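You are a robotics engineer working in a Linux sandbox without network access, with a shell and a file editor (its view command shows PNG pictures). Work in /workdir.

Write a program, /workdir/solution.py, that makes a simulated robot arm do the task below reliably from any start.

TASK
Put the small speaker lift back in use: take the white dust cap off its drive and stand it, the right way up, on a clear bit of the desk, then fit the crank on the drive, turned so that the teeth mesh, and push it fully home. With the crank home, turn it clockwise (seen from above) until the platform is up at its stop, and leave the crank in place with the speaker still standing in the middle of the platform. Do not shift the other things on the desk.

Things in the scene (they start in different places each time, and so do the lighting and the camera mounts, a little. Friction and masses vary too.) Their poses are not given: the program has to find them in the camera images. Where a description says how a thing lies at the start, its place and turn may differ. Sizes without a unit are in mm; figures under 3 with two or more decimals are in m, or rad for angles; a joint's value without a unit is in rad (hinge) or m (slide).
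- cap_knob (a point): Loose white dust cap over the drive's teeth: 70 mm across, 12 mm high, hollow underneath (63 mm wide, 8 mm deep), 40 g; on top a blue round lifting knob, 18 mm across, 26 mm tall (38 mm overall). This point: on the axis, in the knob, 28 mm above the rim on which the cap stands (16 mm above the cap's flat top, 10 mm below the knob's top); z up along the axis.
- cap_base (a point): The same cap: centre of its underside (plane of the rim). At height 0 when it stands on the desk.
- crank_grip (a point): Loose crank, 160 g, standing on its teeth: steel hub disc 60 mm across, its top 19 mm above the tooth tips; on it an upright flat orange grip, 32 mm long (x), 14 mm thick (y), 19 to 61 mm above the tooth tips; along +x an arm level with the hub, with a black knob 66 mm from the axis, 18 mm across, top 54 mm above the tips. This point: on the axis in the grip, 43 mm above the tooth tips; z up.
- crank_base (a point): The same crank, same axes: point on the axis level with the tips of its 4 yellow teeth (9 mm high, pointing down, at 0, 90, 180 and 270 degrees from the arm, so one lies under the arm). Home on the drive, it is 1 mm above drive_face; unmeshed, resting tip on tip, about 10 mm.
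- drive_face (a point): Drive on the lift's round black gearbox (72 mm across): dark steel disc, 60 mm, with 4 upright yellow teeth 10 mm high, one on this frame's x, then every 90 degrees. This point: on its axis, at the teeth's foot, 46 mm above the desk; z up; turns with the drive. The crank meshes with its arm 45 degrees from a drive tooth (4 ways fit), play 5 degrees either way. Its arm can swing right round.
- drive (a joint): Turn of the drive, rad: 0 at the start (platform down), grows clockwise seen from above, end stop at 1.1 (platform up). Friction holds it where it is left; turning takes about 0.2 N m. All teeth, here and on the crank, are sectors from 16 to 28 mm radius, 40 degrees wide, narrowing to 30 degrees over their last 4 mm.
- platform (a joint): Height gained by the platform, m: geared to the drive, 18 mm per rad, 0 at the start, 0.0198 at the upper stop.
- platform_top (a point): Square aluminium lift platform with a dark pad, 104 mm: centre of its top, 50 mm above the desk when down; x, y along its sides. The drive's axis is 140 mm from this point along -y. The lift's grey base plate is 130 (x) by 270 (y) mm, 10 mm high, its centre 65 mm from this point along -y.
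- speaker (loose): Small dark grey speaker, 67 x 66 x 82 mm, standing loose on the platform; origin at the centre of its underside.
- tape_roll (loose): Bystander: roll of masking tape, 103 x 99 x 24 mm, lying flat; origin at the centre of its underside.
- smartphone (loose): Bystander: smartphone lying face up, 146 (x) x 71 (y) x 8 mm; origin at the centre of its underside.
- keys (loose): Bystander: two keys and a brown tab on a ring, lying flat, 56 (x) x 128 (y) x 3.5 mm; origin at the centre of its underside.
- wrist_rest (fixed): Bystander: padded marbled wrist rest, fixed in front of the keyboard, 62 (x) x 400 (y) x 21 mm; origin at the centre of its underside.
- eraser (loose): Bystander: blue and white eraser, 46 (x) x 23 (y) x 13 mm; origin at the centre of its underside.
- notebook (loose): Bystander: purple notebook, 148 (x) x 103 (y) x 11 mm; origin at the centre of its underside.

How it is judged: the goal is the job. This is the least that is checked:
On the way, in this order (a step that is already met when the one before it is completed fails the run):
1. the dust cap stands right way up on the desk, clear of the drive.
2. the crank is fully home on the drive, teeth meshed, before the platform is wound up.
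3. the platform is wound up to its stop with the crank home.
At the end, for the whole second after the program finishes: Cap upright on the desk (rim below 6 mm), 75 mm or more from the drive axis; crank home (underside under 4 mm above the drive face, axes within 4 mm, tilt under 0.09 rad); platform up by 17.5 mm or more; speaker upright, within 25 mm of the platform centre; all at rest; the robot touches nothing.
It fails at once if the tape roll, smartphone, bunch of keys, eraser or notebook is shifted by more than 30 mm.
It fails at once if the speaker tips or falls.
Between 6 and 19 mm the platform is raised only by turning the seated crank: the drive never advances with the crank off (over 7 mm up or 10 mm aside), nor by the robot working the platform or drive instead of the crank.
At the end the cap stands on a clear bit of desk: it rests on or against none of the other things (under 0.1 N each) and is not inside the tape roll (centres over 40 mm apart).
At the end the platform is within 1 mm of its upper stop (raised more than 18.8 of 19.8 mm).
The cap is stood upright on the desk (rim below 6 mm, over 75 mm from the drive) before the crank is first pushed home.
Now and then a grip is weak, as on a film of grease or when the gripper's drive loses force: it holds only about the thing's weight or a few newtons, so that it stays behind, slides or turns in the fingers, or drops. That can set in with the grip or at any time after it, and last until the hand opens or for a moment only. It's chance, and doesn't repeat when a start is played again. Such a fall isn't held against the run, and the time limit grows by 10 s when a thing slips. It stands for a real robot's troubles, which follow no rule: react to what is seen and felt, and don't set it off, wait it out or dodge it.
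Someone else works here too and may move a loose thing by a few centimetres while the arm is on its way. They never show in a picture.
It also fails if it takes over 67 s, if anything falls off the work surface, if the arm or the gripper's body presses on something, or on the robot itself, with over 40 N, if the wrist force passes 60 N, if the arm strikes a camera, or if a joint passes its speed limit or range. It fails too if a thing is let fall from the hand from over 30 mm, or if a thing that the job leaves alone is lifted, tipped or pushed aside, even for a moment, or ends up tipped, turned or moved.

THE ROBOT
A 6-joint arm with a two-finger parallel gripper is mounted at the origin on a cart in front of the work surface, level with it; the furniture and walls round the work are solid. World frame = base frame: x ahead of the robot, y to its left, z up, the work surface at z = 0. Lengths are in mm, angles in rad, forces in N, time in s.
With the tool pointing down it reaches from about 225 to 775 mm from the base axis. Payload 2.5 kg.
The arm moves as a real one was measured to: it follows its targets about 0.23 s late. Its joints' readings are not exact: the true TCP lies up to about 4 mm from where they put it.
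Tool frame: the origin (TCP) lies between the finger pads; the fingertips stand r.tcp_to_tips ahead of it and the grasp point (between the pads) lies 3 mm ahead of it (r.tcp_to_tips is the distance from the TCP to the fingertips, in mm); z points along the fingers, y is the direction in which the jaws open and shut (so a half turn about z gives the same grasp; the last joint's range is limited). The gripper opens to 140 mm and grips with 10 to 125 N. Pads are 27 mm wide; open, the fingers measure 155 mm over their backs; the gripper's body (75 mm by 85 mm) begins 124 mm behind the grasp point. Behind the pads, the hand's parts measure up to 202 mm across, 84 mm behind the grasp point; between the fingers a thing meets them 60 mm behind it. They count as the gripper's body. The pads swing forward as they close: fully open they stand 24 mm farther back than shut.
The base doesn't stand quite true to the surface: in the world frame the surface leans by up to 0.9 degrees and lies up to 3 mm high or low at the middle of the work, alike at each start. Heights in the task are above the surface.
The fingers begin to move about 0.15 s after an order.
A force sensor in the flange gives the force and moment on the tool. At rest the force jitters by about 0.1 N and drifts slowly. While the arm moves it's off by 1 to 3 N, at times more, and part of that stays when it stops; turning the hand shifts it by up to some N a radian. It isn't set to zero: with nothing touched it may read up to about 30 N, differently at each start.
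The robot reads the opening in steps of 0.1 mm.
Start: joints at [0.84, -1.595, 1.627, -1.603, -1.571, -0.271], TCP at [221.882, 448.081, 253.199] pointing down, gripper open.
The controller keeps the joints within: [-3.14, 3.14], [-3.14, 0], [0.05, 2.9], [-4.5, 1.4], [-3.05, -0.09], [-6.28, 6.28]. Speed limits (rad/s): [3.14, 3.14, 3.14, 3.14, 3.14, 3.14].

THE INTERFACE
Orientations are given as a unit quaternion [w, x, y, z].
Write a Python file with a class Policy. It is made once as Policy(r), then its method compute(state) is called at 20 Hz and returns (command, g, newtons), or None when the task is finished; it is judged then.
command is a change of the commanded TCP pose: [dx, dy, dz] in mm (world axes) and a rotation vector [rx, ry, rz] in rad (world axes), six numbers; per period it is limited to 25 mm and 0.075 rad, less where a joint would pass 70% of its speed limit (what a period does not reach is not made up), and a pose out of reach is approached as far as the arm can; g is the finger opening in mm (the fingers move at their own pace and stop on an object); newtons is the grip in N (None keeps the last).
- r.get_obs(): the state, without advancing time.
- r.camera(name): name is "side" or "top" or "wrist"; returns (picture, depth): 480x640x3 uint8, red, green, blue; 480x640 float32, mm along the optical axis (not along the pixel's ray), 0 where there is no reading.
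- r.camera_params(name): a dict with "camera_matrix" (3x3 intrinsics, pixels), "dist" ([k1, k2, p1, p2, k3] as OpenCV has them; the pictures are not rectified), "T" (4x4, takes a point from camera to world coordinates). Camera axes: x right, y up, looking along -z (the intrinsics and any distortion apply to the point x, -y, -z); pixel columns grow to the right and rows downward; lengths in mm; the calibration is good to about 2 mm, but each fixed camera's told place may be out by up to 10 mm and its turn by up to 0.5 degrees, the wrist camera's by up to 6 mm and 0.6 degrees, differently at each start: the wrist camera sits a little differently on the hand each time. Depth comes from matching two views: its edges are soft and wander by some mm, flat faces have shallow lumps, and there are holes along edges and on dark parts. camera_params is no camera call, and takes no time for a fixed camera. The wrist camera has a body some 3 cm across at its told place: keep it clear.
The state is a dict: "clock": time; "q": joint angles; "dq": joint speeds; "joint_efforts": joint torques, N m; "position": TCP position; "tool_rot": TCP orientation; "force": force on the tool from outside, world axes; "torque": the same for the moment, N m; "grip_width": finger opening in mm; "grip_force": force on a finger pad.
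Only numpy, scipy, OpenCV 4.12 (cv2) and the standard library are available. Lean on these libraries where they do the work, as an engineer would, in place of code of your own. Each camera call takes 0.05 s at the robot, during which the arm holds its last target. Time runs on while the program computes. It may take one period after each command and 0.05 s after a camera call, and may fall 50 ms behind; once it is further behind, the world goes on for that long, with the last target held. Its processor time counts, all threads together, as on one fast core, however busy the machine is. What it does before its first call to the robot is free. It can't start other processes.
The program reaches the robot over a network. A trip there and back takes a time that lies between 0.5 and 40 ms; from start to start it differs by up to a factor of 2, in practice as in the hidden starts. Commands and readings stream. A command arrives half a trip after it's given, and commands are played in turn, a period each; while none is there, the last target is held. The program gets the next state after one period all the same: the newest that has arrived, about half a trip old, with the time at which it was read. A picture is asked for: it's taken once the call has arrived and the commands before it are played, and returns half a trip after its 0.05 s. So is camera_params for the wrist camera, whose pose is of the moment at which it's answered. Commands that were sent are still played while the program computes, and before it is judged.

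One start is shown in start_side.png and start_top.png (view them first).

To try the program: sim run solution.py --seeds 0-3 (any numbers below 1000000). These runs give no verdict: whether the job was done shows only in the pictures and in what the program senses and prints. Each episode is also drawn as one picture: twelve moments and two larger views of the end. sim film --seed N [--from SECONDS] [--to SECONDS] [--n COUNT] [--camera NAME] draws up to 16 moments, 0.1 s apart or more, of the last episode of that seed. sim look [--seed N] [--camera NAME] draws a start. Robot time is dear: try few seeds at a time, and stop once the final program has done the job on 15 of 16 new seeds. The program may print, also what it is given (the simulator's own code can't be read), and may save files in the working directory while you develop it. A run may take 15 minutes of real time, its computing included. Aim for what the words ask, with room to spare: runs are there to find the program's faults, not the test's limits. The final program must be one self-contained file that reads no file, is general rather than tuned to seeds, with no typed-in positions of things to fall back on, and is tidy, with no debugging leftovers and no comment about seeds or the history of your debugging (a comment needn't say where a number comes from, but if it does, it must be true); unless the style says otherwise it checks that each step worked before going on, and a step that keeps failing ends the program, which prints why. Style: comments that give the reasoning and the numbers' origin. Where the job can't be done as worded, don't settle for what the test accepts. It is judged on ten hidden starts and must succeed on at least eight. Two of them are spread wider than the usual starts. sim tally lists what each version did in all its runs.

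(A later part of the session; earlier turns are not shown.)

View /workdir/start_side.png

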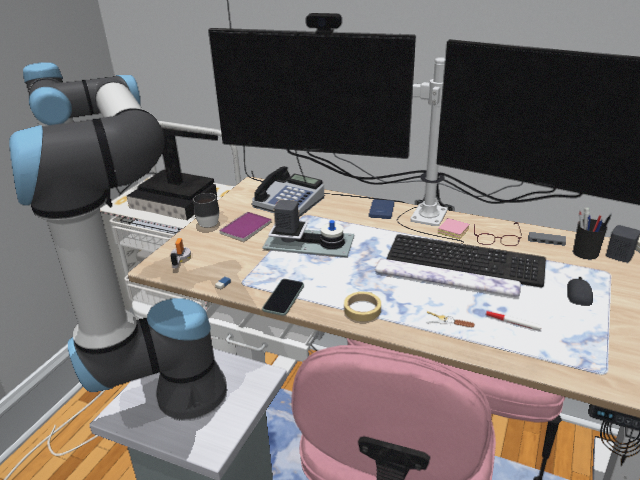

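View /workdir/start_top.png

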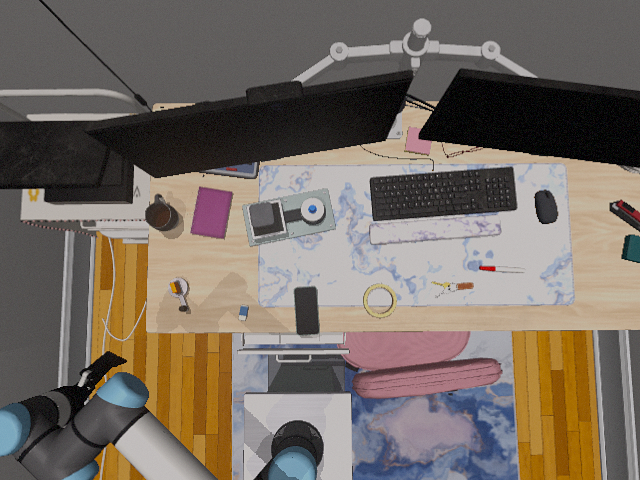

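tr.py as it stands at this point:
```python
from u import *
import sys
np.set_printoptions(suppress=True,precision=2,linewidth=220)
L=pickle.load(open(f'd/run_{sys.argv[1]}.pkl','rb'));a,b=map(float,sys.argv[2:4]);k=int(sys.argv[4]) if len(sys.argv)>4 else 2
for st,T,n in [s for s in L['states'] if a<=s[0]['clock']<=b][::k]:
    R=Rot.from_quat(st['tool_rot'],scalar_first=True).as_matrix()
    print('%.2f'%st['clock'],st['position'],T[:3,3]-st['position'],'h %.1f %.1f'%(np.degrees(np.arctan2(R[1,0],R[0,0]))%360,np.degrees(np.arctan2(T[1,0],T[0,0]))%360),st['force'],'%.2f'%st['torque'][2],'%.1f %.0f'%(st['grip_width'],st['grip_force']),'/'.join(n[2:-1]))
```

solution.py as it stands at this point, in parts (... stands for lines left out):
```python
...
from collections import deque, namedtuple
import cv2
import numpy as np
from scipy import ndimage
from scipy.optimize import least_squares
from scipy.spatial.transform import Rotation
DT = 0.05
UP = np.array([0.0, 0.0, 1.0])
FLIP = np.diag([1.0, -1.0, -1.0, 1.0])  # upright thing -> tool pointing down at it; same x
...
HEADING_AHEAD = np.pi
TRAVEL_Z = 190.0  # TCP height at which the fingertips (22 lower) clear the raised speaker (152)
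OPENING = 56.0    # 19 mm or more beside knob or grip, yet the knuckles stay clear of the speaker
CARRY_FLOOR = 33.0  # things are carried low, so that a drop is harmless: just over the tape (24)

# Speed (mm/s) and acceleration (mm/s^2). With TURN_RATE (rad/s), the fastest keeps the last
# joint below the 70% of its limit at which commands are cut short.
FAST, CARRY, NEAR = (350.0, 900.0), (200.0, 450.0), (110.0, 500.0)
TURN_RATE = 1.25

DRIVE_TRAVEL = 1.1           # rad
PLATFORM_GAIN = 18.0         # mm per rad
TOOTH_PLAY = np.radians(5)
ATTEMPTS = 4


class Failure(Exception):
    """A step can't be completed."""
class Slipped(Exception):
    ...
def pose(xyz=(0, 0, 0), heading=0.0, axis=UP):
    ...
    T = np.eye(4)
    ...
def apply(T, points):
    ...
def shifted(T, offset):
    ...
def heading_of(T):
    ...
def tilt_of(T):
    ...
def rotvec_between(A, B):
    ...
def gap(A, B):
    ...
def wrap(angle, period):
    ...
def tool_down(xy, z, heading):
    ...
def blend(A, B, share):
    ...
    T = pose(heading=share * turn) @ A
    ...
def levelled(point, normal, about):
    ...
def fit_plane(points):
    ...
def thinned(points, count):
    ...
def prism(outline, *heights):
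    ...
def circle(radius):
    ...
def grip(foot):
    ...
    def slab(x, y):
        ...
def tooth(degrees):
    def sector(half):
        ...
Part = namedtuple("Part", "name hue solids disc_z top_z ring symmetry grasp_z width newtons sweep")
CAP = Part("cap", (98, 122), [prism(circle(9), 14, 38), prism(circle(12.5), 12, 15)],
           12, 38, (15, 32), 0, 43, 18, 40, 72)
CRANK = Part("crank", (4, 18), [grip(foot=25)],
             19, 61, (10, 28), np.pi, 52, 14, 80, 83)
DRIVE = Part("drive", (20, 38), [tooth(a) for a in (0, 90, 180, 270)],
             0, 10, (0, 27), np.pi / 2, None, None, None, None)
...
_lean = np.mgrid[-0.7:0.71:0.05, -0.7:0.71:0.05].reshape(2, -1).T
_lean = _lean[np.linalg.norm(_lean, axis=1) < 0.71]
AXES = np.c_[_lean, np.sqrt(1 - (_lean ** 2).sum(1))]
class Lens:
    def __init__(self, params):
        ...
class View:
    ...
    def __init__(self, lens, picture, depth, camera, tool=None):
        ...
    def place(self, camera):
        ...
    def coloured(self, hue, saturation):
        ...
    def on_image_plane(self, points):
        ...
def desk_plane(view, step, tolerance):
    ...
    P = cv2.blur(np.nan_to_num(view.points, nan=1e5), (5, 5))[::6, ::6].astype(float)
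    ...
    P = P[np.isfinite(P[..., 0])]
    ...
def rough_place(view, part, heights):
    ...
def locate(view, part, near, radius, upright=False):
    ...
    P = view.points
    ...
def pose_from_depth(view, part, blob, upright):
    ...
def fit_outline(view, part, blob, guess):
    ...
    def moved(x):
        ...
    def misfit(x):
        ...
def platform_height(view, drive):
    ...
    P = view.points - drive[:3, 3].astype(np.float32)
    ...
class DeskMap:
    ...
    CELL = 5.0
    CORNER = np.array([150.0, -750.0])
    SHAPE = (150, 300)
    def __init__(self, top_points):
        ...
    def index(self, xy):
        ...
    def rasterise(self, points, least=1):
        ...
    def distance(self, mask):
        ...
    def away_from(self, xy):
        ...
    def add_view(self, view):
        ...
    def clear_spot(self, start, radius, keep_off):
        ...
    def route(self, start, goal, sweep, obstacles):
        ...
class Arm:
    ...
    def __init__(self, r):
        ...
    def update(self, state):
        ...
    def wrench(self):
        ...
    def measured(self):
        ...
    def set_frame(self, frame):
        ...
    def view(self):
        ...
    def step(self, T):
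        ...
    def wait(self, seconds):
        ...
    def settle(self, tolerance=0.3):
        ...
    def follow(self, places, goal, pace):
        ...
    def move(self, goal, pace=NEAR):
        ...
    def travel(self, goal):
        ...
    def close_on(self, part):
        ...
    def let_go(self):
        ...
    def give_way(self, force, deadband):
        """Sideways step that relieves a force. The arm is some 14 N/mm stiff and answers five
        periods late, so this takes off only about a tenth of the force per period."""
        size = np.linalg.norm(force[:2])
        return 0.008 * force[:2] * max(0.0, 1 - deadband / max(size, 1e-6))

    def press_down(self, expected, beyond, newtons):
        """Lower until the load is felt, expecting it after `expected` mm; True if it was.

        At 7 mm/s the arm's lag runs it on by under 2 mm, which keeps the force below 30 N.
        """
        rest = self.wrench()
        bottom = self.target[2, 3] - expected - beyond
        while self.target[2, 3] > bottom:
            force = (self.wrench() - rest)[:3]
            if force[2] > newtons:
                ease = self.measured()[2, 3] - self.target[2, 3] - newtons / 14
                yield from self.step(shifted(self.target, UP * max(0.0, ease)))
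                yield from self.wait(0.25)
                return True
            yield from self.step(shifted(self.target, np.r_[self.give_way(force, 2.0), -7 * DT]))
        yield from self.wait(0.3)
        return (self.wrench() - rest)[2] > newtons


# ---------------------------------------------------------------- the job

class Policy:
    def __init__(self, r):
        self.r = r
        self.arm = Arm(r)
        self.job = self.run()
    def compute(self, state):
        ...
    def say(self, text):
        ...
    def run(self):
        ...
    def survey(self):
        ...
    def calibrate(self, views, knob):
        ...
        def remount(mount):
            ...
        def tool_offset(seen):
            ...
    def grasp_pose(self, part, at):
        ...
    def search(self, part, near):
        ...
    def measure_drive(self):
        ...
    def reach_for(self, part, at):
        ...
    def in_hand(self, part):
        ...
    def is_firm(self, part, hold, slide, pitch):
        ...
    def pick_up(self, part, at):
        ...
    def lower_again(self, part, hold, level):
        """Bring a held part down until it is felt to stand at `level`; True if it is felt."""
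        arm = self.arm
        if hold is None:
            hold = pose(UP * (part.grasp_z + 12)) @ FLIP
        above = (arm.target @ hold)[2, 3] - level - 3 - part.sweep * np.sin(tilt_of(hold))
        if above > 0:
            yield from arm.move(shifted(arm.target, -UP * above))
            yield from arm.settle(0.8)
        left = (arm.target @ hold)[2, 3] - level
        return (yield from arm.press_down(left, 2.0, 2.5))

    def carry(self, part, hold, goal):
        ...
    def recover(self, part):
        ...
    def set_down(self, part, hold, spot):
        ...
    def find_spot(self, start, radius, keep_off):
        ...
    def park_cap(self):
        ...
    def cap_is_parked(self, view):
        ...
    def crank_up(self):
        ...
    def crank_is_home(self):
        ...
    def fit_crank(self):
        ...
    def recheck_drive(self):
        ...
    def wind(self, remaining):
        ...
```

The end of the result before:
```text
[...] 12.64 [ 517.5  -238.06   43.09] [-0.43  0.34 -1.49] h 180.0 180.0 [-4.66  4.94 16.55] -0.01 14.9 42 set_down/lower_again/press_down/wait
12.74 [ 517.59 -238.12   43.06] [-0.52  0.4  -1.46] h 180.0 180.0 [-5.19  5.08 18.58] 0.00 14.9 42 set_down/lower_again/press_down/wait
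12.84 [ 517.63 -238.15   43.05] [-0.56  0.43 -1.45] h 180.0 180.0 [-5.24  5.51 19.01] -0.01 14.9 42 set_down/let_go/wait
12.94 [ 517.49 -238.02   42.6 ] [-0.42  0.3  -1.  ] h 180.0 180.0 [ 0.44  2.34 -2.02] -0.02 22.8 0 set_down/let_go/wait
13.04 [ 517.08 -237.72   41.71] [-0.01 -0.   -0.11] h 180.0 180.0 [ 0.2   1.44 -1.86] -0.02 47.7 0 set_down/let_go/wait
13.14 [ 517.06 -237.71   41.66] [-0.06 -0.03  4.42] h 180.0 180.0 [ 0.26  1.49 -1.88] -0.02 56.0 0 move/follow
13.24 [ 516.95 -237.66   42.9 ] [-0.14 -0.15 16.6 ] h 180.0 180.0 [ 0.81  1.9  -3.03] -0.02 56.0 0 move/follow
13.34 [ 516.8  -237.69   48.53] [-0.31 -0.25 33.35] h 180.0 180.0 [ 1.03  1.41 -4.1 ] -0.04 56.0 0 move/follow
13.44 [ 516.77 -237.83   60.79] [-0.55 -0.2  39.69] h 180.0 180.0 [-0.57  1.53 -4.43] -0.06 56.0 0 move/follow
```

```bash
cd /workdir; python3 - <<'E'
s=open('solution.py').read()
a=s.index("        rest = self.wrench()\n        bottom =");b=s.index("# ---------------------------------------------------------------- the job")
s=s[:a]+'''        rest = self.wrench()
        stroke = expected + beyond
        for period in range(max(0, round(stroke / (PRESS_SPEED * DT))) + 7):  # 7 for the lag
            force = (self.wrench() - rest)[:3]
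            if force[2] > newtons:
                ease = self.measured()[2, 3] - self.target[2, 3] - newtons / STIFFNESS
                yield from self.step(shifted(self.target, UP * max(0.0, ease)))
                yield from self.wait(0.2)
                return True
            down = PRESS_SPEED * DT if period * PRESS_SPEED * DT < stroke else 0.0
            yield from self.step(shifted(self.target, np.r_[self.give_way(force, 2.0), -down]))
        return False


'''+s[b:]
s=s.replace('''        """Lower until the load is felt, expecting it after `expected` mm; True if it was.

        At 7 mm/s the arm's lag runs it on by under 2 mm, which keeps the force below 30 N.
        """''','''        """Lower until the load is felt, expecting it after `expected` mm; True if it was."""''')
s=s.replace("TURN_RATE = 1.25\n","""TURN_RATE = 1.25
STIFFNESS = 14.0   # N/mm, measured with the hand pressing down
PRESS_SPEED = 7.0  # mm/s: the lag then runs the arm under 2 mm on into a contact, below 30 N
""")
s=s.replace('''The arm is some 14 N/mm stiff and answers five
        periods late, so this takes off only about a tenth of the force per period."""''','''The arm answers five periods late, so to stay
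        stable this takes off only about a tenth of the force per period."""''')
s=s.replace("arm.press_down(left, 2.0, 2.5)","arm.press_down(left, 3.0, 2.5)")
open('solution.py','w').write(s)
E
python3 mkdev.py True; sim run dev.py --seeds 2-7 | cut -c1-150
```

```text
seed 2: ran (42.66 s, 0.28 s of it while the program computed)
  peaks (forces smoothed over 0.04 s; joint_speed as a share of its limit): {'wrist_N': 16.51, 'joint_speed': 0.44}; upsets: ['crank was moved 19 mm a
  printed:
    log 219725395
       loc cap [ 647.79 -104.5    47.81] h 360.0 tilt 1.2 tool [ -4.83  -3.31 132.27] 68ms
       loc cap [646.36 -97.22  47.81] h 360.0 tilt 0.9 tool [ -0.84   1.46 132.19] 36ms
       loc cap [ 644.09 -101.19   47.92] h 0.0 tilt 0.3 tool [  4.24   0.56 132.19] 40ms
       loc cap [ 644.14 -101.25   48.17] h 360.0 tilt 0.0 tool [-0.05 -0.07 71.83] 48ms
       loc cap [ 644.14 -101.17   48.21] h 360.0 tilt 0.2 tool [-0.04  0.1  43.21] 36ms
       loc cap [ 643.88 -101.12   48.64] h 0.0 tilt 0.1 tool [ 0.26  0.17 55.77] 36ms
     10.0 s  no firm grip on the cap: gripping again
       loc cap [ 643.97 -101.3    48.3 ] h 360.0 tilt 0.0 tool [ 0.18 -0.12 71.78] 40ms
       loc cap [ 644.02 -101.25   48.23] h 360.0 tilt 0.3 tool [-0.08  0.06 43.31] 28ms
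       loc cap [ 644.07 -101.21   61.39] h 360.0 tilt 0.2 tool [-0.1   0.1  43.17] 48ms
       loc cap [ 492.82 -137.5    45.08] h 0.0 tilt 0.1 tool [-0.08 -0.09 43.09] 44ms
       loc cap [ 492.65 -137.79    0.1 ] h 0.0 tilt 0.2 tool [ -0.43  -0.27 112.51] 32ms
     18.3 s  the cap stands on the desk
       loc drive [ 644.62 -100.93   46.36] h 35.2 tilt 0.0 tool [-0.61  0.03 79.7 ] 40ms
       loc crank [557.36 242.77  -1.65] h 49.4 tilt 0.1 tool [-14.52  -4.32 191.65] 40ms
       loc crank [557.47 242.91  -1.42] h 52.3 tilt 0.5 tool [-0.2  -0.02 94.91] 52ms
       loc crank [557.44 243.01  -1.36] h 52.8 tilt 0.4 tool [-0.5   0.1  52.29] 44ms
       loc crank [556.69 242.88  -0.77] h 55.1 tilt 0.4 tool [ 0.09  0.6  64.6 ] 48ms
     26.8 s  no firm grip on the crank: gripping again
       loc crank [557.2  242.33  -1.26] h 53.6 tilt 0.1 tool [ 0.71 -0.19 94.74] 64ms
       loc crank [557.3  242.53  -1.4 ] h 53.6 tilt 0.2 tool [-0.32  0.03 52.47] 49ms
       loc crank [556.51 243.15  11.51] h 57.1 tilt 0.4 tool [-0.41  0.97 52.31] 40ms
       loc crank [644.05 -99.58  66.01] h 354.4 tilt 0.2 tool [-0.11  1.1  52.45] 40ms
       loc crank [ 645.22 -100.13   47.2 ] h 354.4 tilt 0.2 tool [-0.11  0.97 52.31] 44ms
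     36.4 s  the crank is pushed home (0.8 mm over the face, felt: True)
       loc crank [ 644.2  -101.22   47.26] h 282.9 tilt 0.3 tool [ -0.56  -0.5  106.28] 48ms
     41.3 s  the crank is home, the platform up by 20.4 mm
     41.3 s  done
    mount [ 5.08 -0.9   0.  ] [ 0.29  0.   -0.  ] desk [-0.83 -0.32]
seed 3: ran (33.9 s, 0.24 s of it while the program computed)
  peaks (forces smoothed over 0.04 s; joint_speed as a share of its limit): {'wrist_N': 17.75, 'joint_speed': 0.44}; upsets: ['crank was moved 25 mm a
  printed:
    log 219725265
       loc cap [ 625.35 -123.07   52.71] h 360.0 tilt 0.9 tool [  4.09   8.66 127.37] 60ms
       loc cap [ 623.38 -123.9    52.67] h 360.0 tilt 0.8 tool [ -6.7    5.01 127.33] 40ms
       loc cap [ 625.43 -124.21   47.72] h 360.0 tilt 0.1 tool [ -7.27   3.65 127.33] 40ms
       loc cap [ 625.33 -123.98   47.54] h 0.0 tilt 0.0 tool [ 0.09  0.24 72.26] 40ms
       loc cap [ 625.35 -124.04   47.38] h 360.0 tilt 0.0 tool [-0.03 -0.03 43.42] 47ms
       loc cap [ 625.33 -124.13   60.51] h 0.0 tilt 0.2 tool [ 0.01 -0.12 43.24] 40ms
       loc cap [ 487.81 -152.24   55.09] h 0.0 tilt 0.0 tool [-0.04  0.19 42.93] 28ms
       loc cap [ 487.62 -152.61   -0.18] h 0.0 tilt 0.2 tool [ -0.25  -0.08 109.53] 40ms
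     14.6 s  the cap stands on the desk
       loc drive [ 625.73 -123.76   45.97] h 334.0 tilt 0.0 tool [-0.47  0.3  79.86] 42ms
       loc crank [ 499.87 -296.54   -0.21] h 80.6 tilt 0.1 tool [  5.44  26.52 190.21] 40ms
       loc crank [ 499.95 -296.52   -0.67] h 82.2 tilt 0.2 tool [-0.04 -0.06 95.56] 36ms
       loc crank [ 500.12 -296.65   -0.79] h 82.6 tilt 0.2 tool [ 0.27 -0.12 52.36] 32ms
       loc crank [ 498.62 -296.27   11.98] h 88.4 tilt 0.2 tool [ 0.16  1.35 52.42] 24ms
       loc crank [ 625.07 -122.62   65.74] h 25.3 tilt 0.1 tool [ 0.08  1.36 52.45] 48ms
       loc crank [ 625.55 -122.56   46.45] h 25.3 tilt 0.1 tool [ 0.17  1.5  52.35] 36ms
     27.6 s  the crank is pushed home (0.5 mm over the face, felt: True)
       loc crank [ 625.12 -123.83   46.81] h 311.8 tilt 0.1 tool [  0.2   -0.53 106.11] 48ms
     32.5 s  the crank is home, the platform up by 19.8 mm
     32.5 s  done
    mount [-0.57 -1.36  0.  ] [-0.22  0.18  0.  ] desk [-0.82 -0.3 ]
seed 4: stopped at 51.04 s: the program stopped with an error, or used up its computing time (51.04 s, 0.16 s of it while the program computed)
  peaks (forces smoothed over 0.04 s; joint_speed as a share of its limit): {'wrist_N': 15.46, 'joint_speed': 0.46}
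  printed:
    Traceback (most recent call last):
      File "/workdir/dev.py", line 1027, in compute
        print('mount',(s.arm.mount[:3,3]-s.m0[:3,3]).round(2),np.degrees(rotvec_between(s.m0,s.arm.mount)).round(2),'desk',np.degrees(s.arm.frame[:2,2
                                                                                                                                                      
      File "/workdir/dev.py", line 1018, in save
        pickle.dump(_L,open('d/run_%s.pkl'%s.id,'wb'))
        ~~~~~~~~~~~^^^^^^^^^^^^^^^^^^^^^^^^^^^^^^^^^^^
    OSError: [Errno 27] File too large
    log 219725403
       loc cap [ 605.22 -104.52   44.95] h 360.0 tilt 0.8 tool [ -7.92   5.09 135.12] 48ms
       loc cap [ 603.86 -106.62   45.01] h 360.0 tilt 1.0 tool [ -2.68  -8.33 134.99] 32ms
       loc cap [ 606.33 -105.99   47.65] h 0.0 tilt 0.1 tool [ -4.19  -9.34 134.99] 32ms
       loc cap [ 606.34 -106.01   47.53] h 0.0 tilt 0.2 tool [-0.03 -0.03 72.21] 46ms
       loc cap [ 606.33 -105.94   47.38] h 0.0 tilt 0.1 tool [-0.16 -0.03 43.4 ] 40ms
       loc cap [ 606.32 -106.     60.49] h 0.0 tilt 0.1 tool [-0.12 -0.09 43.25] 44ms
       loc cap [ 467.82 -137.28   50.23] h 360.0 tilt 0.2 tool [-0.19  0.01 43.13] 36ms
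       loc cap [ 467.55 -137.89   -0.19] h 360.0 tilt 0.3 tool [ -0.15  -0.36 112.19] 36ms
     14.1 s  the cap is not standing clear: moving it again
       loc cap [ 467.72 -137.8    -0.6 ] h 0.0 tilt 0.2 tool [-0.18  0.08 72.57] 44ms
       loc cap [ 467.71 -137.77   -0.7 ] h 360.0 tilt 0.1 tool [-0.15 -0.05 43.36] 46ms
       loc cap [ 467.78 -137.66   12.46] h 360.0 tilt 0.2 tool [-0.19  0.07 43.15] 44ms
       loc cap [ 512.39 -412.33   32.89] h 360.0 tilt 0.0 tool [-0.15 -0.15 43.21] 48ms
       loc cap [ 512.51 -412.89   -0.33] h 0.0 tilt 0.1 tool [ -0.42  -0.36 112.23] 36ms
     22.9 s  the cap is not standing clear: moving it again
       loc cap [ 512.55 -412.95   -0.61] h 0.0 tilt 0.1 tool [-0.05 -0.06 72.45] 48ms
       loc cap [ 512.54 -412.85   -0.74] h 0.0 tilt 0.1 tool [-0.    0.01 43.38] 48ms
       loc cap [ 512.66 -412.88   12.41] h 360.0 tilt 0.2 tool [-0.1  -0.01 43.2 ] 48ms
       loc cap [ 492.54 -502.29   33.01] h 0.0 tilt 0.2 tool [-0.09 -0.15 43.13] 51ms
       loc cap [ 492.53 -502.86   -0.25] h 0.0 tilt 0.3 tool [ -0.35  -0.33 112.28] 56ms
     30.7 s  the cap stands on the desk
       loc drive [ 606.68 -105.68   45.96] h 45.5 tilt 0.0 tool [-0.45  0.16 79.82] 56ms
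       loc crank [505.94 355.98  -1.27] h 26.1 tilt 0.5 tool [  3.15   5.39 191.26] 40ms
       loc crank [505.93 356.11  -1.59] h 25.9 tilt 0.3 tool [-0.06  0.12 95.5 ] 40ms
       loc crank [506.24 356.01  -1.66] h 26.1 tilt 0.3 tool [-0.37 -0.03 52.29] 47ms
       loc crank [505.84 356.8   11.13] h 30.2 tilt 0.4 tool [-0.44  0.84 52.34] 60ms
       loc crank [ 606.29 -104.52   65.87] h 5.0 tilt 0.1 tool [-0.48  0.96 52.23] 40ms
       loc crank [ 607.01 -105.02   46.46] h 5.0 tilt 0.1 tool [-0.35  0.85 52.24] 48ms
     46.1 s  the crank is pushed home (0.5 mm over the face, felt: True)
       loc crank [ 606.1  -105.81   46.79] h 294.3 tilt 0.1 tool [ -0.92  -0.61 105.98] 60ms
     51.0 s  the crank is home, the platform up by 20.2 mm
     51.0 s  done
    mount [-1.51 -1.    0.  ] [-0.05  0.19 -0.  ] desk [-0.84 -0.33]
seed 5: ran (44.28 s, 0.29 s of it while the program computed)
  peaks (forces smoothed over 0.04 s; joint_speed as a share of its limit): {'wrist_N': 20.21, 'joint_speed': 0.52}
  printed:
    log 219725290
       loc cap [519.17  65.48  46.74] h 360.0 tilt 0.8 tool [  4.65   3.82 133.33] 66ms
       loc cap [516.44  59.9   46.76] h 360.0 tilt 1.0 tool [  2.04   2.73 133.24] 56ms
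       loc cap [521.36  61.6   48.04] h 360.0 tilt 0.2 tool [ -1.97   0.75 133.24] 40ms
       loc cap [521.28  61.62  48.03] h 0.0 tilt 0.3 tool [ 0.07  0.02 72.11] 48ms
       loc cap [521.27  61.72  47.94] h 0.0 tilt 0.1 tool [-0.16 -0.05 43.35] 48ms
       loc cap [521.37  61.98  61.27] h 360.0 tilt 0.2 tool [-0.23  0.22 42.97] 44ms
       loc cap [637.12 -52.08  41.99] h 360.0 tilt 0.1 tool [-0.15  0.16 43.01] 40ms
       loc cap [637.11 -52.71   0.12] h 0.0 tilt 0.1 tool [ -0.01  -0.2  111.76] 40ms
     13.8 s  the cap stands on the desk
       loc drive [521.64  61.95  46.46] h 41.9 tilt 0.0 tool [-0.39  0.23 79.7 ] 40ms
       loc crank [ 444.01 -197.22   -0.29] h 48.9 tilt 0.1 tool [  1.93 -10.69 190.28] 40ms
       loc crank [ 444.18 -197.24   -0.36] h 51.7 tilt 0.1 tool [-0.09 -0.16 95.21] 44ms
       loc crank [ 444.09 -197.21   -0.47] h 52.2 tilt 0.1 tool [-0.03  0.05 52.34] 48ms
       loc crank [ 443.86 -196.59    0.1 ] h 56.7 tilt 0.3 tool [-0.37  0.62 64.72] 40ms
     22.2 s  no firm grip on the crank: gripping again
       loc crank [ 444.45 -197.21   -0.29] h 53.6 tilt 0.4 tool [-0.22 -0.26 94.7 ] 39ms
       loc crank [ 444.53 -197.02   -0.45] h 53.0 tilt 0.2 tool [-0.09 -0.26 52.39] 36ms
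       loc crank [ 443.35 -196.46   12.43] h 58.6 tilt 0.1 tool [ 0.18  0.93 52.38] 52ms
       loc crank [521.4   62.64  66.36] h 1.9 tilt 0.1 tool [ 0.24  0.99 52.31] 40ms
       loc crank [522.56  62.59  47.04] h 2.3 tilt 0.3 tool [-0.04  0.72 52.27] 46ms
     31.2 s  the crank is pushed home (0.6 mm over the face, felt: True)
       loc crank [522.04  61.56  47.12] h 300.2 tilt 0.2 tool [ -0.35   0.15 106.38] 48ms
     35.6 s  the crank is home, the platform up by 17.9 mm
       loc crank [521.87  61.5   47.05] h 300.5 tilt 0.3 tool [ 0.04 -0.19 95.08] 43ms
       loc crank [521.74  61.74  47.09] h 300.4 tilt 0.1 tool [ 0.04 -0.15 51.97] 44ms
       loc crank [520.98  61.77  47.16] h 290.0 tilt 0.3 tool [  0.29  -0.81 107.05] 44ms
     42.9 s  the crank is home, the platform up by 20.2 mm
     42.9 s  done
    mount [-4.   -1.99  0.  ] [ 0.08  0.03 -0.  ] desk [-0.81 -0.33]
seed 6: ran (34.97 s, 0.24 s of it while the program computed)
  peaks (forces smoothed over 0.04 s; joint_speed as a share of its limit): {'wrist_N': 15.96, 'joint_speed': 0.45}
  printed:
    log 219801812
       loc cap [ 616.9  -107.24   54.19] h 360.0 tilt 1.0 tool [  2.45   6.47 125.88] 70ms
       loc cap [ 612.54 -106.86   54.33] h 360.0 tilt 0.9 tool [ -3.66   5.92 125.67] 60ms
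       loc cap [ 615.23 -108.94   47.85] h 0.0 tilt 0.1 tool [ -3.42   2.85 125.67] 44ms
       loc cap [ 615.09 -108.85   47.64] h 0.0 tilt 0.2 tool [ 0.14  0.09 72.29] 44ms
       loc cap [ 615.13 -108.81   47.44] h 360.0 tilt 0.1 tool [-0.16  0.02 43.47] 40ms
       loc cap [ 615.21 -109.04   60.51] h 0.0 tilt 0.2 tool [-0.23 -0.22 43.34] 44ms
       loc cap [ 512.59 -232.4    45.69] h 360.0 tilt 0.0 tool [-0.15 -0.15 43.2 ] 35ms
       loc cap [ 512.49 -232.85   -0.15] h 0.0 tilt 0.2 tool [ -0.46  -0.32 112.17] 52ms
     14.3 s  the cap stands on the desk
       loc drive [ 615.45 -108.59   46.08] h 340.5 tilt 0.0 tool [-0.35  0.25 79.88] 40ms
       loc crank [ 459.64 -395.51    0.03] h 308.8 tilt 0.9 tool [  1.82  -5.48 189.96] 36ms
       loc crank [ 458.99 -396.3    -0.32] h 315.2 tilt 0.4 tool [-0.22 -1.   95.43] 36ms
       loc crank [ 459.16 -396.12   -0.64] h 315.8 tilt 0.1 tool [-0.09 -0.07 52.55] 28ms
       loc crank [ 460.05 -394.85   12.43] h 323.2 tilt 0.3 tool [ 0.05  1.43 52.56] 32ms
       loc crank [ 614.58 -107.5    65.86] h 33.5 tilt 0.4 tool [ 0.09  1.65 52.58] 46ms
       loc crank [ 614.83 -107.42   46.5 ] h 33.5 tilt 0.1 tool [ 0.32  1.52 52.53] 60ms
     28.6 s  the crank is pushed home (0.4 mm over the face, felt: True)
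       loc crank [ 614.4  -108.5    46.72] h 319.3 tilt 0.2 tool [  1.03  -0.66 106.5 ] 48ms
     33.6 s  the crank is home, the platform up by 19.9 mm
     33.6 s  done
    mount [ 0.25 -3.07  0.  ] [-0.17  0.18  0.  ] desk [-0.84 -0.33]
seed 7: ran (34.47 s, 0.28 s of it while the program computed)
  peaks (forces smoothed over 0.04 s; joint_speed as a share of its limit): {'wrist_N': 4.82, 'joint_speed': 0.45}
  printed:
    log 219837520
       loc cap [632.31 -31.97  49.77] h 360.0 tilt 0.8 tool [  1.02  -1.28 130.3 ] 52ms
       loc cap [634.23 -31.99  49.74] h 360.0 tilt 0.8 tool [ -0.08  -0.25 130.26] 48ms
       loc cap [634.01 -30.72  48.21] h 360.0 tilt 0.0 tool [ -0.12   1.11 130.26] 48ms
       loc cap [633.96 -30.75  48.47] h 0.0 tilt 0.2 tool [ 0.05 -0.03 71.82] 44ms
       loc cap [634.   -30.56  48.51] h 0.0 tilt 0.2 tool [-0.13  0.06 43.21] 44ms
       loc cap [634.   -30.48  61.85] h 0.0 tilt 0.2 tool [-0.11  0.15 42.83] 47ms
       loc cap [ 562.61 -152.25   55.17] h 360.0 tilt 0.2 tool [-0.1  -0.   42.84] 48ms
       loc cap [ 562.42 -152.64    0.39] h 0.0 tilt 0.1 tool [ -0.24  -0.11 108.9 ] 47ms
     14.4 s  the cap stands on the desk
       loc drive [634.41 -30.26  46.72] h 16.9 tilt 0.0 tool [-0.57  0.28 79.65] 44ms
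       loc crank [ 455.83 -270.43   -0.33] h 18.7 tilt 0.2 tool [  5.03  -6.19 190.32] 48ms
       loc crank [ 455.29 -270.71    0.06] h 18.8 tilt 0.1 tool [ 0.6  -0.11 94.72] 60ms
       loc crank [ 455.7  -270.63    0.26] h 18.9 tilt 0.4 tool [-0.32 -0.08 52.03] 40ms
       loc crank [ 455.37 -270.18   13.34] h 20.4 tilt 0.2 tool [-0.2   0.34 51.85] 48ms
       loc crank [633.63 -30.32  66.43] h 63.5 tilt 0.4 tool [ 0.03  0.28 51.91] 47ms
       loc crank [634.2  -30.18  47.67] h 63.6 tilt 0.0 tool [ 0.14  0.24 49.27] 52ms
     28.0 s  the crank is pushed home (0.9 mm over the face, felt: False)
       loc crank [633.65 -30.33  47.53] h 354.3 tilt 0.3 tool [  0.99  -0.18 103.56] 48ms
     33.1 s  the crank is home, the platform up by 20.1 mm
     33.1 s  done
    mount [-0.05  1.36  0.  ] [ 0.19  0.38 -0.  ] desk [-0.83 -0.32]
seed 2 drawn, picture: /workdir/pics/film_11_2.png
seed 3 drawn, picture: /workdir/pics/film_11_3.png
seed 4 drawn, picture: /workdir/pics/film_11_4.png
seed 5 drawn, picture: /workdir/pics/film_11_5.png
seed 6 drawn, picture: /workdir/pics/film_11_6.png
seed 7 drawn, picture: /workdir/pics/film_11_7.png
6 run
```

```bash
cd /workdir; python3 tr.py 219725290 30.5 34.5 2; echo;  python3 tr.py 219725290 20 22.5 2; echo; python3 tr.py 219837520 27 31.6 3; ls -la d
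```

View /workdir/pics/film_11_4.png

```text
30.50 [520.38  61.37 100.09] [ 0.15 -0.01 -1.5 ] h 176.9 176.9 [  0.95 -12.59  -2.95] -0.24 11.3 78 fit_crank/press_down
30.60 [520.39  61.38  99.39] [ 0.15 -0.01 -1.5 ] h 176.9 176.9 [  0.69 -12.02  -2.63] -0.25 11.3 78 fit_crank/press_down
30.70 [520.4   61.38  98.69] [ 0.15 -0.01 -1.5 ] h 176.9 176.9 [  0.62 -12.21  -3.18] -0.26 11.3 78 fit_crank/press_down
30.80 [520.51  61.37  98.16] [ 0.05  0.   -1.66] h 176.9 176.9 [ -1.6  -12.32   3.97] -0.27 11.3 79 fit_crank/press_down
30.90 [520.82  61.34  98.01] [-0.25  0.03 -2.22] h 176.9 176.9 [ -3.61 -12.36  12.  ] -0.25 11.3 80 fit_crank/press_down
31.00 [521.09  61.32  97.9 ] [-0.54  0.05 -0.54] h 176.9 176.9 [ -5.57 -12.01  18.67] -0.25 11.3 81 fit_crank/press_down/wait
31.10 [521.09  61.32  97.99] [-0.54  0.05 -0.62] h 176.9 176.9 [ -3.85 -12.08  13.34] -0.23 11.3 80 fit_crank/press_down/wait
31.27 [521.03  61.32  98.05] [-0.48  0.04 -0.68] h 176.9 176.5 [ -1.86 -12.45   9.23] -0.25 11.3 80 wind
31.37 [521.01  61.32  98.06] [-0.46  0.03 -0.72] h 176.8 174.4 [ -0.9  -12.67   8.31] -0.19 11.3 80 wind
31.47 [521.05  61.31  98.07] [-0.5   0.03 -0.78] h 176.1 170.9 [ -0.93 -12.81   7.38] -0.17 11.3 80 wind
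31.57 [520.87  61.39  98.03] [-0.32 -0.07 -0.81] h 174.2 167.5 [ -5.36 -12.24  11.75] -0.05 11.3 80 wind
31.67 [520.84  61.36  98.04] [-0.3  -0.06 -0.84] h 171.6 164.1 [ -4.32 -12.52  10.16] -0.01 11.3 80 wind
31.77 [520.84  61.32  98.02] [-0.3  -0.04 -0.84] h 168.5 160.6 [ -4.78 -12.87  11.61] 0.00 11.3 80 wind
31.87 [520.84  61.28  98.02] [-0.32 -0.01 -0.84] h 165.2 157.2 [ -5.2  -12.19  12.13] 0.03 11.3 80 wind
31.97 [520.84  61.25  98.02] [-0.32  0.   -0.84] h 161.9 153.7 [ -3.72 -11.91  12.79] 0.08 11.3 80 wind
32.07 [520.84  61.22  98.01] [-0.33  0.02 -0.82] h 158.5 150.3 [ -5.62 -12.35  12.73] 0.07 11.3 80 wind
32.17 [520.83  61.18  98.02] [-0.33  0.04 -0.81] h 155.0 146.9 [ -5.49 -12.49  12.33] 0.09 11.3 80 wind
32.27 [520.82  61.15  98.02] [-0.33  0.06 -0.8 ] h 151.6 143.4 [ -4.53 -11.47  11.67] 0.12 11.3 80 wind
32.37 [520.81  61.12  98.03] [-0.33  0.07 -0.8 ] h 148.2 140.0 [ -4.69 -11.85  11.48] 0.17 11.3 80 wind
32.47 [520.8   61.1   98.02] [-0.33  0.09 -0.8 ] h 144.7 136.6 [ -5.29 -11.3   12.54] 0.18 11.3 80 wind
32.57 [520.78  61.07  98.02] [-0.32  0.1  -0.79] h 141.3 133.1 [ -5.01 -11.73  12.32] 0.22 11.3 80 wind
32.67 [520.76  61.04  98.02] [-0.32  0.11 -0.77] h 137.9 129.7 [ -5.18 -11.56  11.75] 0.23 11.3 80 wind
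32.77 [520.74  61.02  98.02] [-0.31  0.13 -0.78] h 134.4 126.2 [ -5.34 -12.59  10.53] 0.28 11.3 80 wind
32.87 [520.72  60.99  98.03] [-0.31  0.14 -0.79] h 131.0 122.8 [ -4.7  -12.29  11.29] 0.30 11.3 80 wind
32.97 [520.71  60.96  98.02] [-0.31  0.16 -0.8 ] h 127.5 119.4 [ -5.2  -10.84  12.17] 0.30 11.3 80 wind
33.07 [520.69  60.94  98.03] [-0.31  0.18 -0.8 ] h 124.1 115.9 [ -5.26 -11.54  11.7 ] 0.34 11.3 80 wind
33.17 [520.67  60.92  98.02] [-0.29  0.2  -0.79] h 120.7 115.1 [ -4.47 -11.67  12.21] 0.40 11.3 80 wind
33.27 [520.65  60.9   98.02] [-0.25  0.23 -0.79] h 118.1 120.7 [ -4.61 -10.66  12.55] 0.37 11.3 80 wind/wait
33.37 [520.66  60.9   98.03] [-0.25  0.23 -0.8 ] h 118.1 120.7 [ -5.2  -11.03  12.09] 0.19 11.3 80 wind/wait
33.47 [520.73  60.94  98.02] [-0.32  0.19 -0.79] h 118.7 120.7 [ -4.47 -10.99  10.83] 0.14 11.3 80 let_go/wait
33.57 [520.79  60.94  98.03] [-0.38  0.18 -0.8 ] h 119.0 120.7 [ -3.9  -10.99  10.19] 0.14 11.3 80 let_go/wait
33.67 [520.43  61.12  97.38] [-0.03  0.01 -0.15] h 119.2 120.7 [ -0.15 -10.75  -1.98] 0.17 29.5 0 let_go/wait
33.77 [520.4   61.13  97.25] [ 0.    0.   -0.02] h 119.3 120.7 [  0.07 -10.73  -1.38] 0.18 53.9 0 let_go/wait
33.87 [520.4   61.13  97.24] [-0.03 -0.01  2.49] h 119.3 120.7 [  0.11 -10.25  -1.61] 0.19 56.0 0 move/follow
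33.97 [520.33  61.13  97.83] [-0.07 -0.06  9.4 ] h 119.4 120.7 [  0.13 -10.19  -1.48] 0.17 56.0 0 move/follow
34.07 [520.25  61.12 100.72] [-0.14 -0.11 17.51] h 119.4 120.7 [-0.21 -9.54 -1.05] 0.16 56.0 0 move/follow
34.17 [520.22  61.07 107.  ] [-0.27 -0.12 22.23] h 119.4 120.7 [-0.38 -9.92 -1.85] 0.17 56.0 0 move/follow
34.27 [520.22  61.01 115.77] [-0.42 -0.13 24.46] h 119.4 120.7 [ 0.11 -9.48 -1.97] 0.16 56.0 0 move/follow
34.37 [520.17  60.94 125.77] [-0.49 -0.11 22.96] h 119.4 120.7 [ -1.03 -10.12  -2.43] 0.19 56.0 0 move/follow
34.47 [520.11  60.88 135.75] [-0.48 -0.06 16.47] h 119.4 120.7 [ -0.49 -10.19  -1.98] 0.18 56.0 0 move/follow

20.00 [ 443.39 -197.54   48.44] [ 0.03 -0.02 -0.65] h 231.6 231.7 [  3.03 -13.93  -1.23] -0.57 56.0 0 fit_crank/pick_up/reach_for/settle
20.17 [ 443.41 -197.56   47.95] [ 0.    0.   -0.16] h 231.6 231.7 [  2.76 -13.75  -1.25] -0.56 56.0 0 fit_crank/pick_up/close_on/wait
20.27 [ 443.41 -197.55   47.85] [ 0.01 -0.   -0.06] h 231.7 231.7 [  2.61 -13.81  -1.25] -0.56 56.0 0 fit_crank/pick_up/close_on/wait
20.37 [ 443.41 -197.56   47.82] [ 0.    0.   -0.02] h 231.7 231.7 [  2.5  -13.69  -1.37] -0.56 37.8 0 fit_crank/pick_up/close_on/wait
20.47 [ 443.41 -197.55   47.8 ] [ 0.01 -0.   -0.01] h 231.7 231.7 [ -2.23 -10.15  15.84] -0.53 13.1 22 fit_crank/pick_up/close_on/wait
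20.57 [ 443.62 -197.73   48.09] [-0.21  0.17 -0.3 ] h 231.7 231.7 [  2.67 -13.44   3.37] -0.54 11.3 79 fit_crank/pick_up/close_on/wait
20.67 [ 443.62 -197.72   48.1 ] [-0.23  0.15  2.18] h 231.7 231.7 [  2.72 -13.67   1.88] -0.60 11.3 79 fit_crank/pick_up/move/follow
20.77 [ 443.31 -197.49   48.38] [-0.03 -0.12  8.97] h 231.7 231.7 [  2.89 -13.69  -3.32] -0.55 13.4 18 fit_crank/pick_up/move/follow
20.87 [ 443.24 -197.47   51.07] [-0.01 -0.16 10.48] h 231.7 231.7 [  3.12 -13.49  -2.42] -0.57 13.6 13 fit_crank/pick_up/move/follow
20.97 [ 443.25 -197.56   55.41] [-0.03 -0.08  6.38] h 231.7 231.7 [  2.45 -13.66  -2.08] -0.57 13.6 12 fit_crank/pick_up/settle
21.07 [ 443.27 -197.61   58.69] [-0.04 -0.02  3.1 ] h 231.7 231.7 [  3.42 -13.42  -2.03] -0.57 13.6 11 fit_crank/pick_up/settle
21.17 [ 443.24 -197.62   60.39] [-0.02 -0.01  1.4 ] h 231.7 231.7 [  3.7  -14.25  -2.17] -0.58 13.6 10 fit_crank/pick_up/settle
21.33 [ 443.21 -197.62   61.4 ] [ 0.02 -0.01 -0.31] h 231.7 231.7 [  3.79 -13.86  -2.24] -0.57 13.4 13 fit_crank/pick_up/lower_again/press_down
21.43 [ 443.23 -197.64   61.44] [ 0.01  0.01 -1.05] h 231.7 231.7 [  3.27 -13.6   -0.13] -0.56 13.4 13 fit_crank/pick_up/lower_again/press_down
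21.53 [ 443.24 -197.64   61.13] [ 0.01  0.02 -1.44] h 231.7 231.7 [  3.03 -13.43  -0.25] -0.56 13.4 13 fit_crank/pick_up/lower_again/press_down
21.63 [ 443.25 -197.63   60.59] [ 0.01  0.01 -1.6 ] h 231.7 231.7 [  3.22 -13.59  -0.09] -0.58 13.4 13 fit_crank/pick_up/lower_again/press_down
21.73 [ 443.26 -197.62   59.95] [ 0.01  0.01 -1.66] h 231.7 231.7 [  2.67 -13.29  -0.24] -0.56 13.4 13 fit_crank/pick_up/lower_again/press_down
21.83 [ 443.27 -197.62   59.28] [ 0.01  0.01 -1.69] h 231.7 231.7 [  3.27 -13.06  -0.35] -0.54 13.4 14 fit_crank/pick_up/lower_again/press_down
21.93 [ 443.28 -197.62   58.6 ] [ 0.    0.01 -1.36] h 231.7 231.7 [  2.69 -13.02  -0.11] -0.53 13.4 14 fit_crank/pick_up/lower_again/press_down
22.03 [ 443.28 -197.61   57.97] [ 0.   -0.   -0.73] h 231.7 231.7 [  2.61 -13.51  -0.  ] -0.56 13.4 14 fit_crank/pick_up/lower_again/press_down
22.13 [ 443.29 -197.61   57.61] [-0.01  0.   -0.37] h 231.7 231.7 [  2.43 -13.11  -0.33] -0.56 13.4 14 fit_crank/pick_up/lower_again/press_down
22.23 [ 443.29 -197.61   57.43] [-0.    0.   -0.19] h 231.7 231.7 [  2.52 -12.98  -0.42] -0.56 13.4 14 fit_crank/pick_up/lower_again/press_down
22.33 [ 443.29 -197.61   57.35] [-0.01  0.   -0.11] h 231.7 231.7 [  2.59 -12.75  -0.07] -0.52 13.4 14 fit_crank/pick_up/let_go/wait
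22.43 [ 443.29 -197.61   57.3 ] [-0.01 -0.   -0.06] h 231.7 231.7 [  3.08 -13.21  -1.16] -0.55 19.4 0 fit_crank/pick_up/let_go/wait

27.00 [632.71 -30.97 103.77] [ 0.15 -0.02 -1.45] h 241.9 242.0 [-2.4  -8.94 -1.25] -0.08 12.8 32 fit_crank/press_down
27.15 [632.73 -30.96 102.72] [ 0.15 -0.03 -1.45] h 241.9 242.0 [-2.27 -9.   -0.74] -0.07 12.8 32 fit_crank/press_down
27.30 [632.73 -30.95 101.66] [ 0.16 -0.03 -1.44] h 241.9 242.0 [-2.12 -9.44 -1.18] -0.06 12.8 32 fit_crank/press_down
27.45 [632.88 -30.94 100.95] [ 0.03 -0.03 -1.78] h 242.0 242.0 [-4.23 -8.37  4.34] -0.06 12.8 32 fit_crank/press_down
27.60 [632.93 -30.92 100.04] [-0.01 -0.05 -1.92] h 242.0 242.0 [-4.39 -8.14  4.44] -0.06 13.0 32 fit_crank/press_down
27.75 [632.95 -30.91  99.06] [-0.03 -0.06 -0.94] h 242.0 242.0 [-4.32 -8.58  4.4 ] -0.05 13.0 32 fit_crank/press_down
27.90 [632.96 -30.9   98.59] [-0.04 -0.07 -0.47] h 242.0 242.0 [-4.15 -8.66  5.02] -0.06 13.0 32 fit_crank/press_down
28.12 [632.96 -30.9   98.43] [-0.05 -0.06 -0.3 ] h 241.9 240.7 [-4.22 -8.6   4.97] -0.02 13.0 32 wind
28.27 [633.06 -30.97  98.42] [-0.15  0.01 -0.3 ] h 241.1 235.9 [-2.74 -8.31  4.43] -0.04 13.0 32 wind
28.42 [633.   -31.07  98.39] [-0.11  0.12 -0.29] h 238.0 230.8 [-4.57 -9.02  3.81] 0.02 13.0 32 wind
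28.57 [632.81 -31.06  98.27] [ 0.07  0.12 -0.19] h 233.5 225.6 [-5.31 -8.27  4.06] 0.17 13.0 32 wind
28.72 [632.81 -31.05  98.25] [ 0.06  0.12 -0.19] h 228.6 220.5 [-5.37 -8.71  3.09] 0.17 13.0 32 wind
28.87 [632.81 -31.04  98.24] [ 0.05  0.13 -0.22] h 223.5 215.3 [-5.28 -8.36  3.09] 0.20 13.0 32 wind
29.02 [632.83 -31.03  98.23] [ 0.03  0.13 -0.24] h 218.3 210.1 [-5.24 -8.25  3.45] 0.19 13.0 32 wind
29.17 [632.84 -31.02  98.22] [ 0.01  0.14 -0.25] h 213.2 205.0 [-4.44 -8.14  3.73] 0.20 13.0 32 wind
29.32 [632.84 -31.02  98.2 ] [-0.    0.15 -0.25] h 208.0 199.8 [-4.48 -8.08  4.52] 0.21 13.0 32 wind
29.47 [632.85 -31.02  98.18] [-0.01  0.16 -0.24] h 202.8 194.7 [-3.76 -7.18  4.47] 0.21 13.0 32 wind
29.62 [632.85 -31.02  98.18] [-0.02  0.18 -0.25] h 197.7 189.5 [-4.73 -7.64  4.82] 0.23 13.0 32 wind
29.77 [632.86 -31.02  98.17] [-0.02  0.19 -0.26] h 192.5 184.4 [-4.76 -8.2   4.17] 0.23 13.0 32 wind
29.92 [632.87 -31.02  98.17] [-0.03  0.21 -0.28] h 187.4 180.5 [-3.73 -7.79  3.71] 0.24 13.0 32 wind
30.07 [632.87 -31.02  98.15] [-0.04  0.22 -0.29] h 183.0 179.2 [-3.78 -6.96  3.87] 0.24 13.0 32 wind
30.22 [632.87 -31.02  98.14] [-0.04  0.22 -0.3 ] h 180.5 177.9 [-4.16 -7.34  4.1 ] 0.24 13.0 32 wind
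30.37 [632.88 -31.03  98.13] [-0.05  0.23 -0.3 ] h 178.8 176.6 [-3.96 -7.7   3.47] 0.24 13.0 32 wind
30.52 [632.89 -31.03  98.12] [-0.05  0.24 -0.31] h 177.4 175.3 [-3.92 -7.06  4.42] 0.25 13.0 32 wind
30.67 [632.89 -31.03  98.11] [-0.06  0.24 -0.3 ] h 176.1 174.0 [-4.37 -6.77  4.38] 0.25 13.0 32 wind
30.82 [632.89 -31.03  98.1 ] [-0.06  0.25 -0.31] h 174.8 172.8 [-4.26 -7.8   4.33] 0.22 13.0 32 wind
30.97 [632.89 -31.03  98.09] [-0.06  0.25 -0.31] h 173.5 171.5 [-3.97 -7.51  3.79] 0.24 13.0 32 wind
31.12 [632.91 -31.01  98.05] [-0.07  0.24 -0.29] h 172.2 170.2 [-2.67 -7.66  3.33] 0.64 13.1 32 wind
31.27 [632.94 -31.01  98.  ] [-0.1   0.23 -0.26] h 171.0 171.8 [-2.67 -7.83  2.99] 0.76 13.4 32 wind/wait
31.42 [632.94 -31.02  97.99] [-0.1   0.23 -0.24] h 171.3 171.8 [-2.74 -7.66  3.12] 0.66 13.4 30 wind/wait
31.57 [632.93 -31.02  97.96] [-0.1   0.24 -0.22] h 171.7 171.8 [-2.75 -7.72  2.62] 0.61 13.4 28 let_go/wait
total 394760
drwxr-xr-x 2 agent agent     4096 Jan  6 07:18 .
drwxr-xr-x 4 agent agent     4096 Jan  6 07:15 ..
-rw-r--r-- 1 agent agent 41309700 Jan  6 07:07 p2.pkl
-rw-r--r-- 1 agent agent  6453347 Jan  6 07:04 probe_1799219082_0.84.pkl
-rw-r--r-- 1 agent agent  6453347 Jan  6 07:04 probe_1799219082_3.27.pkl
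-rw-r--r-- 1 agent agent  6453347 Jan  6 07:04 probe_1799219083_-0.29.pkl
-rw-r--r-- 1 agent agent 41387072 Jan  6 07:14 run_219624567.pkl
-rw-r--r-- 1 agent agent 41358412 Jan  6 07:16 run_219725265.pkl
-rw-r--r-- 1 agent agent 56552797 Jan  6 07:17 run_219725290.pkl
-rw-r--r-- 1 agent agent 54382585 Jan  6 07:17 run_219725395.pkl
-rw-r--r-- 1 agent agent 67108864 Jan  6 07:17 run_219725403.pkl
-rw-r--r-- 1 agent agent 41373755 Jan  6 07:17 run_219801812.pkl
-rw-r--r-- 1 agent agent 41365254 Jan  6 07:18 run_219837520.pkl
```

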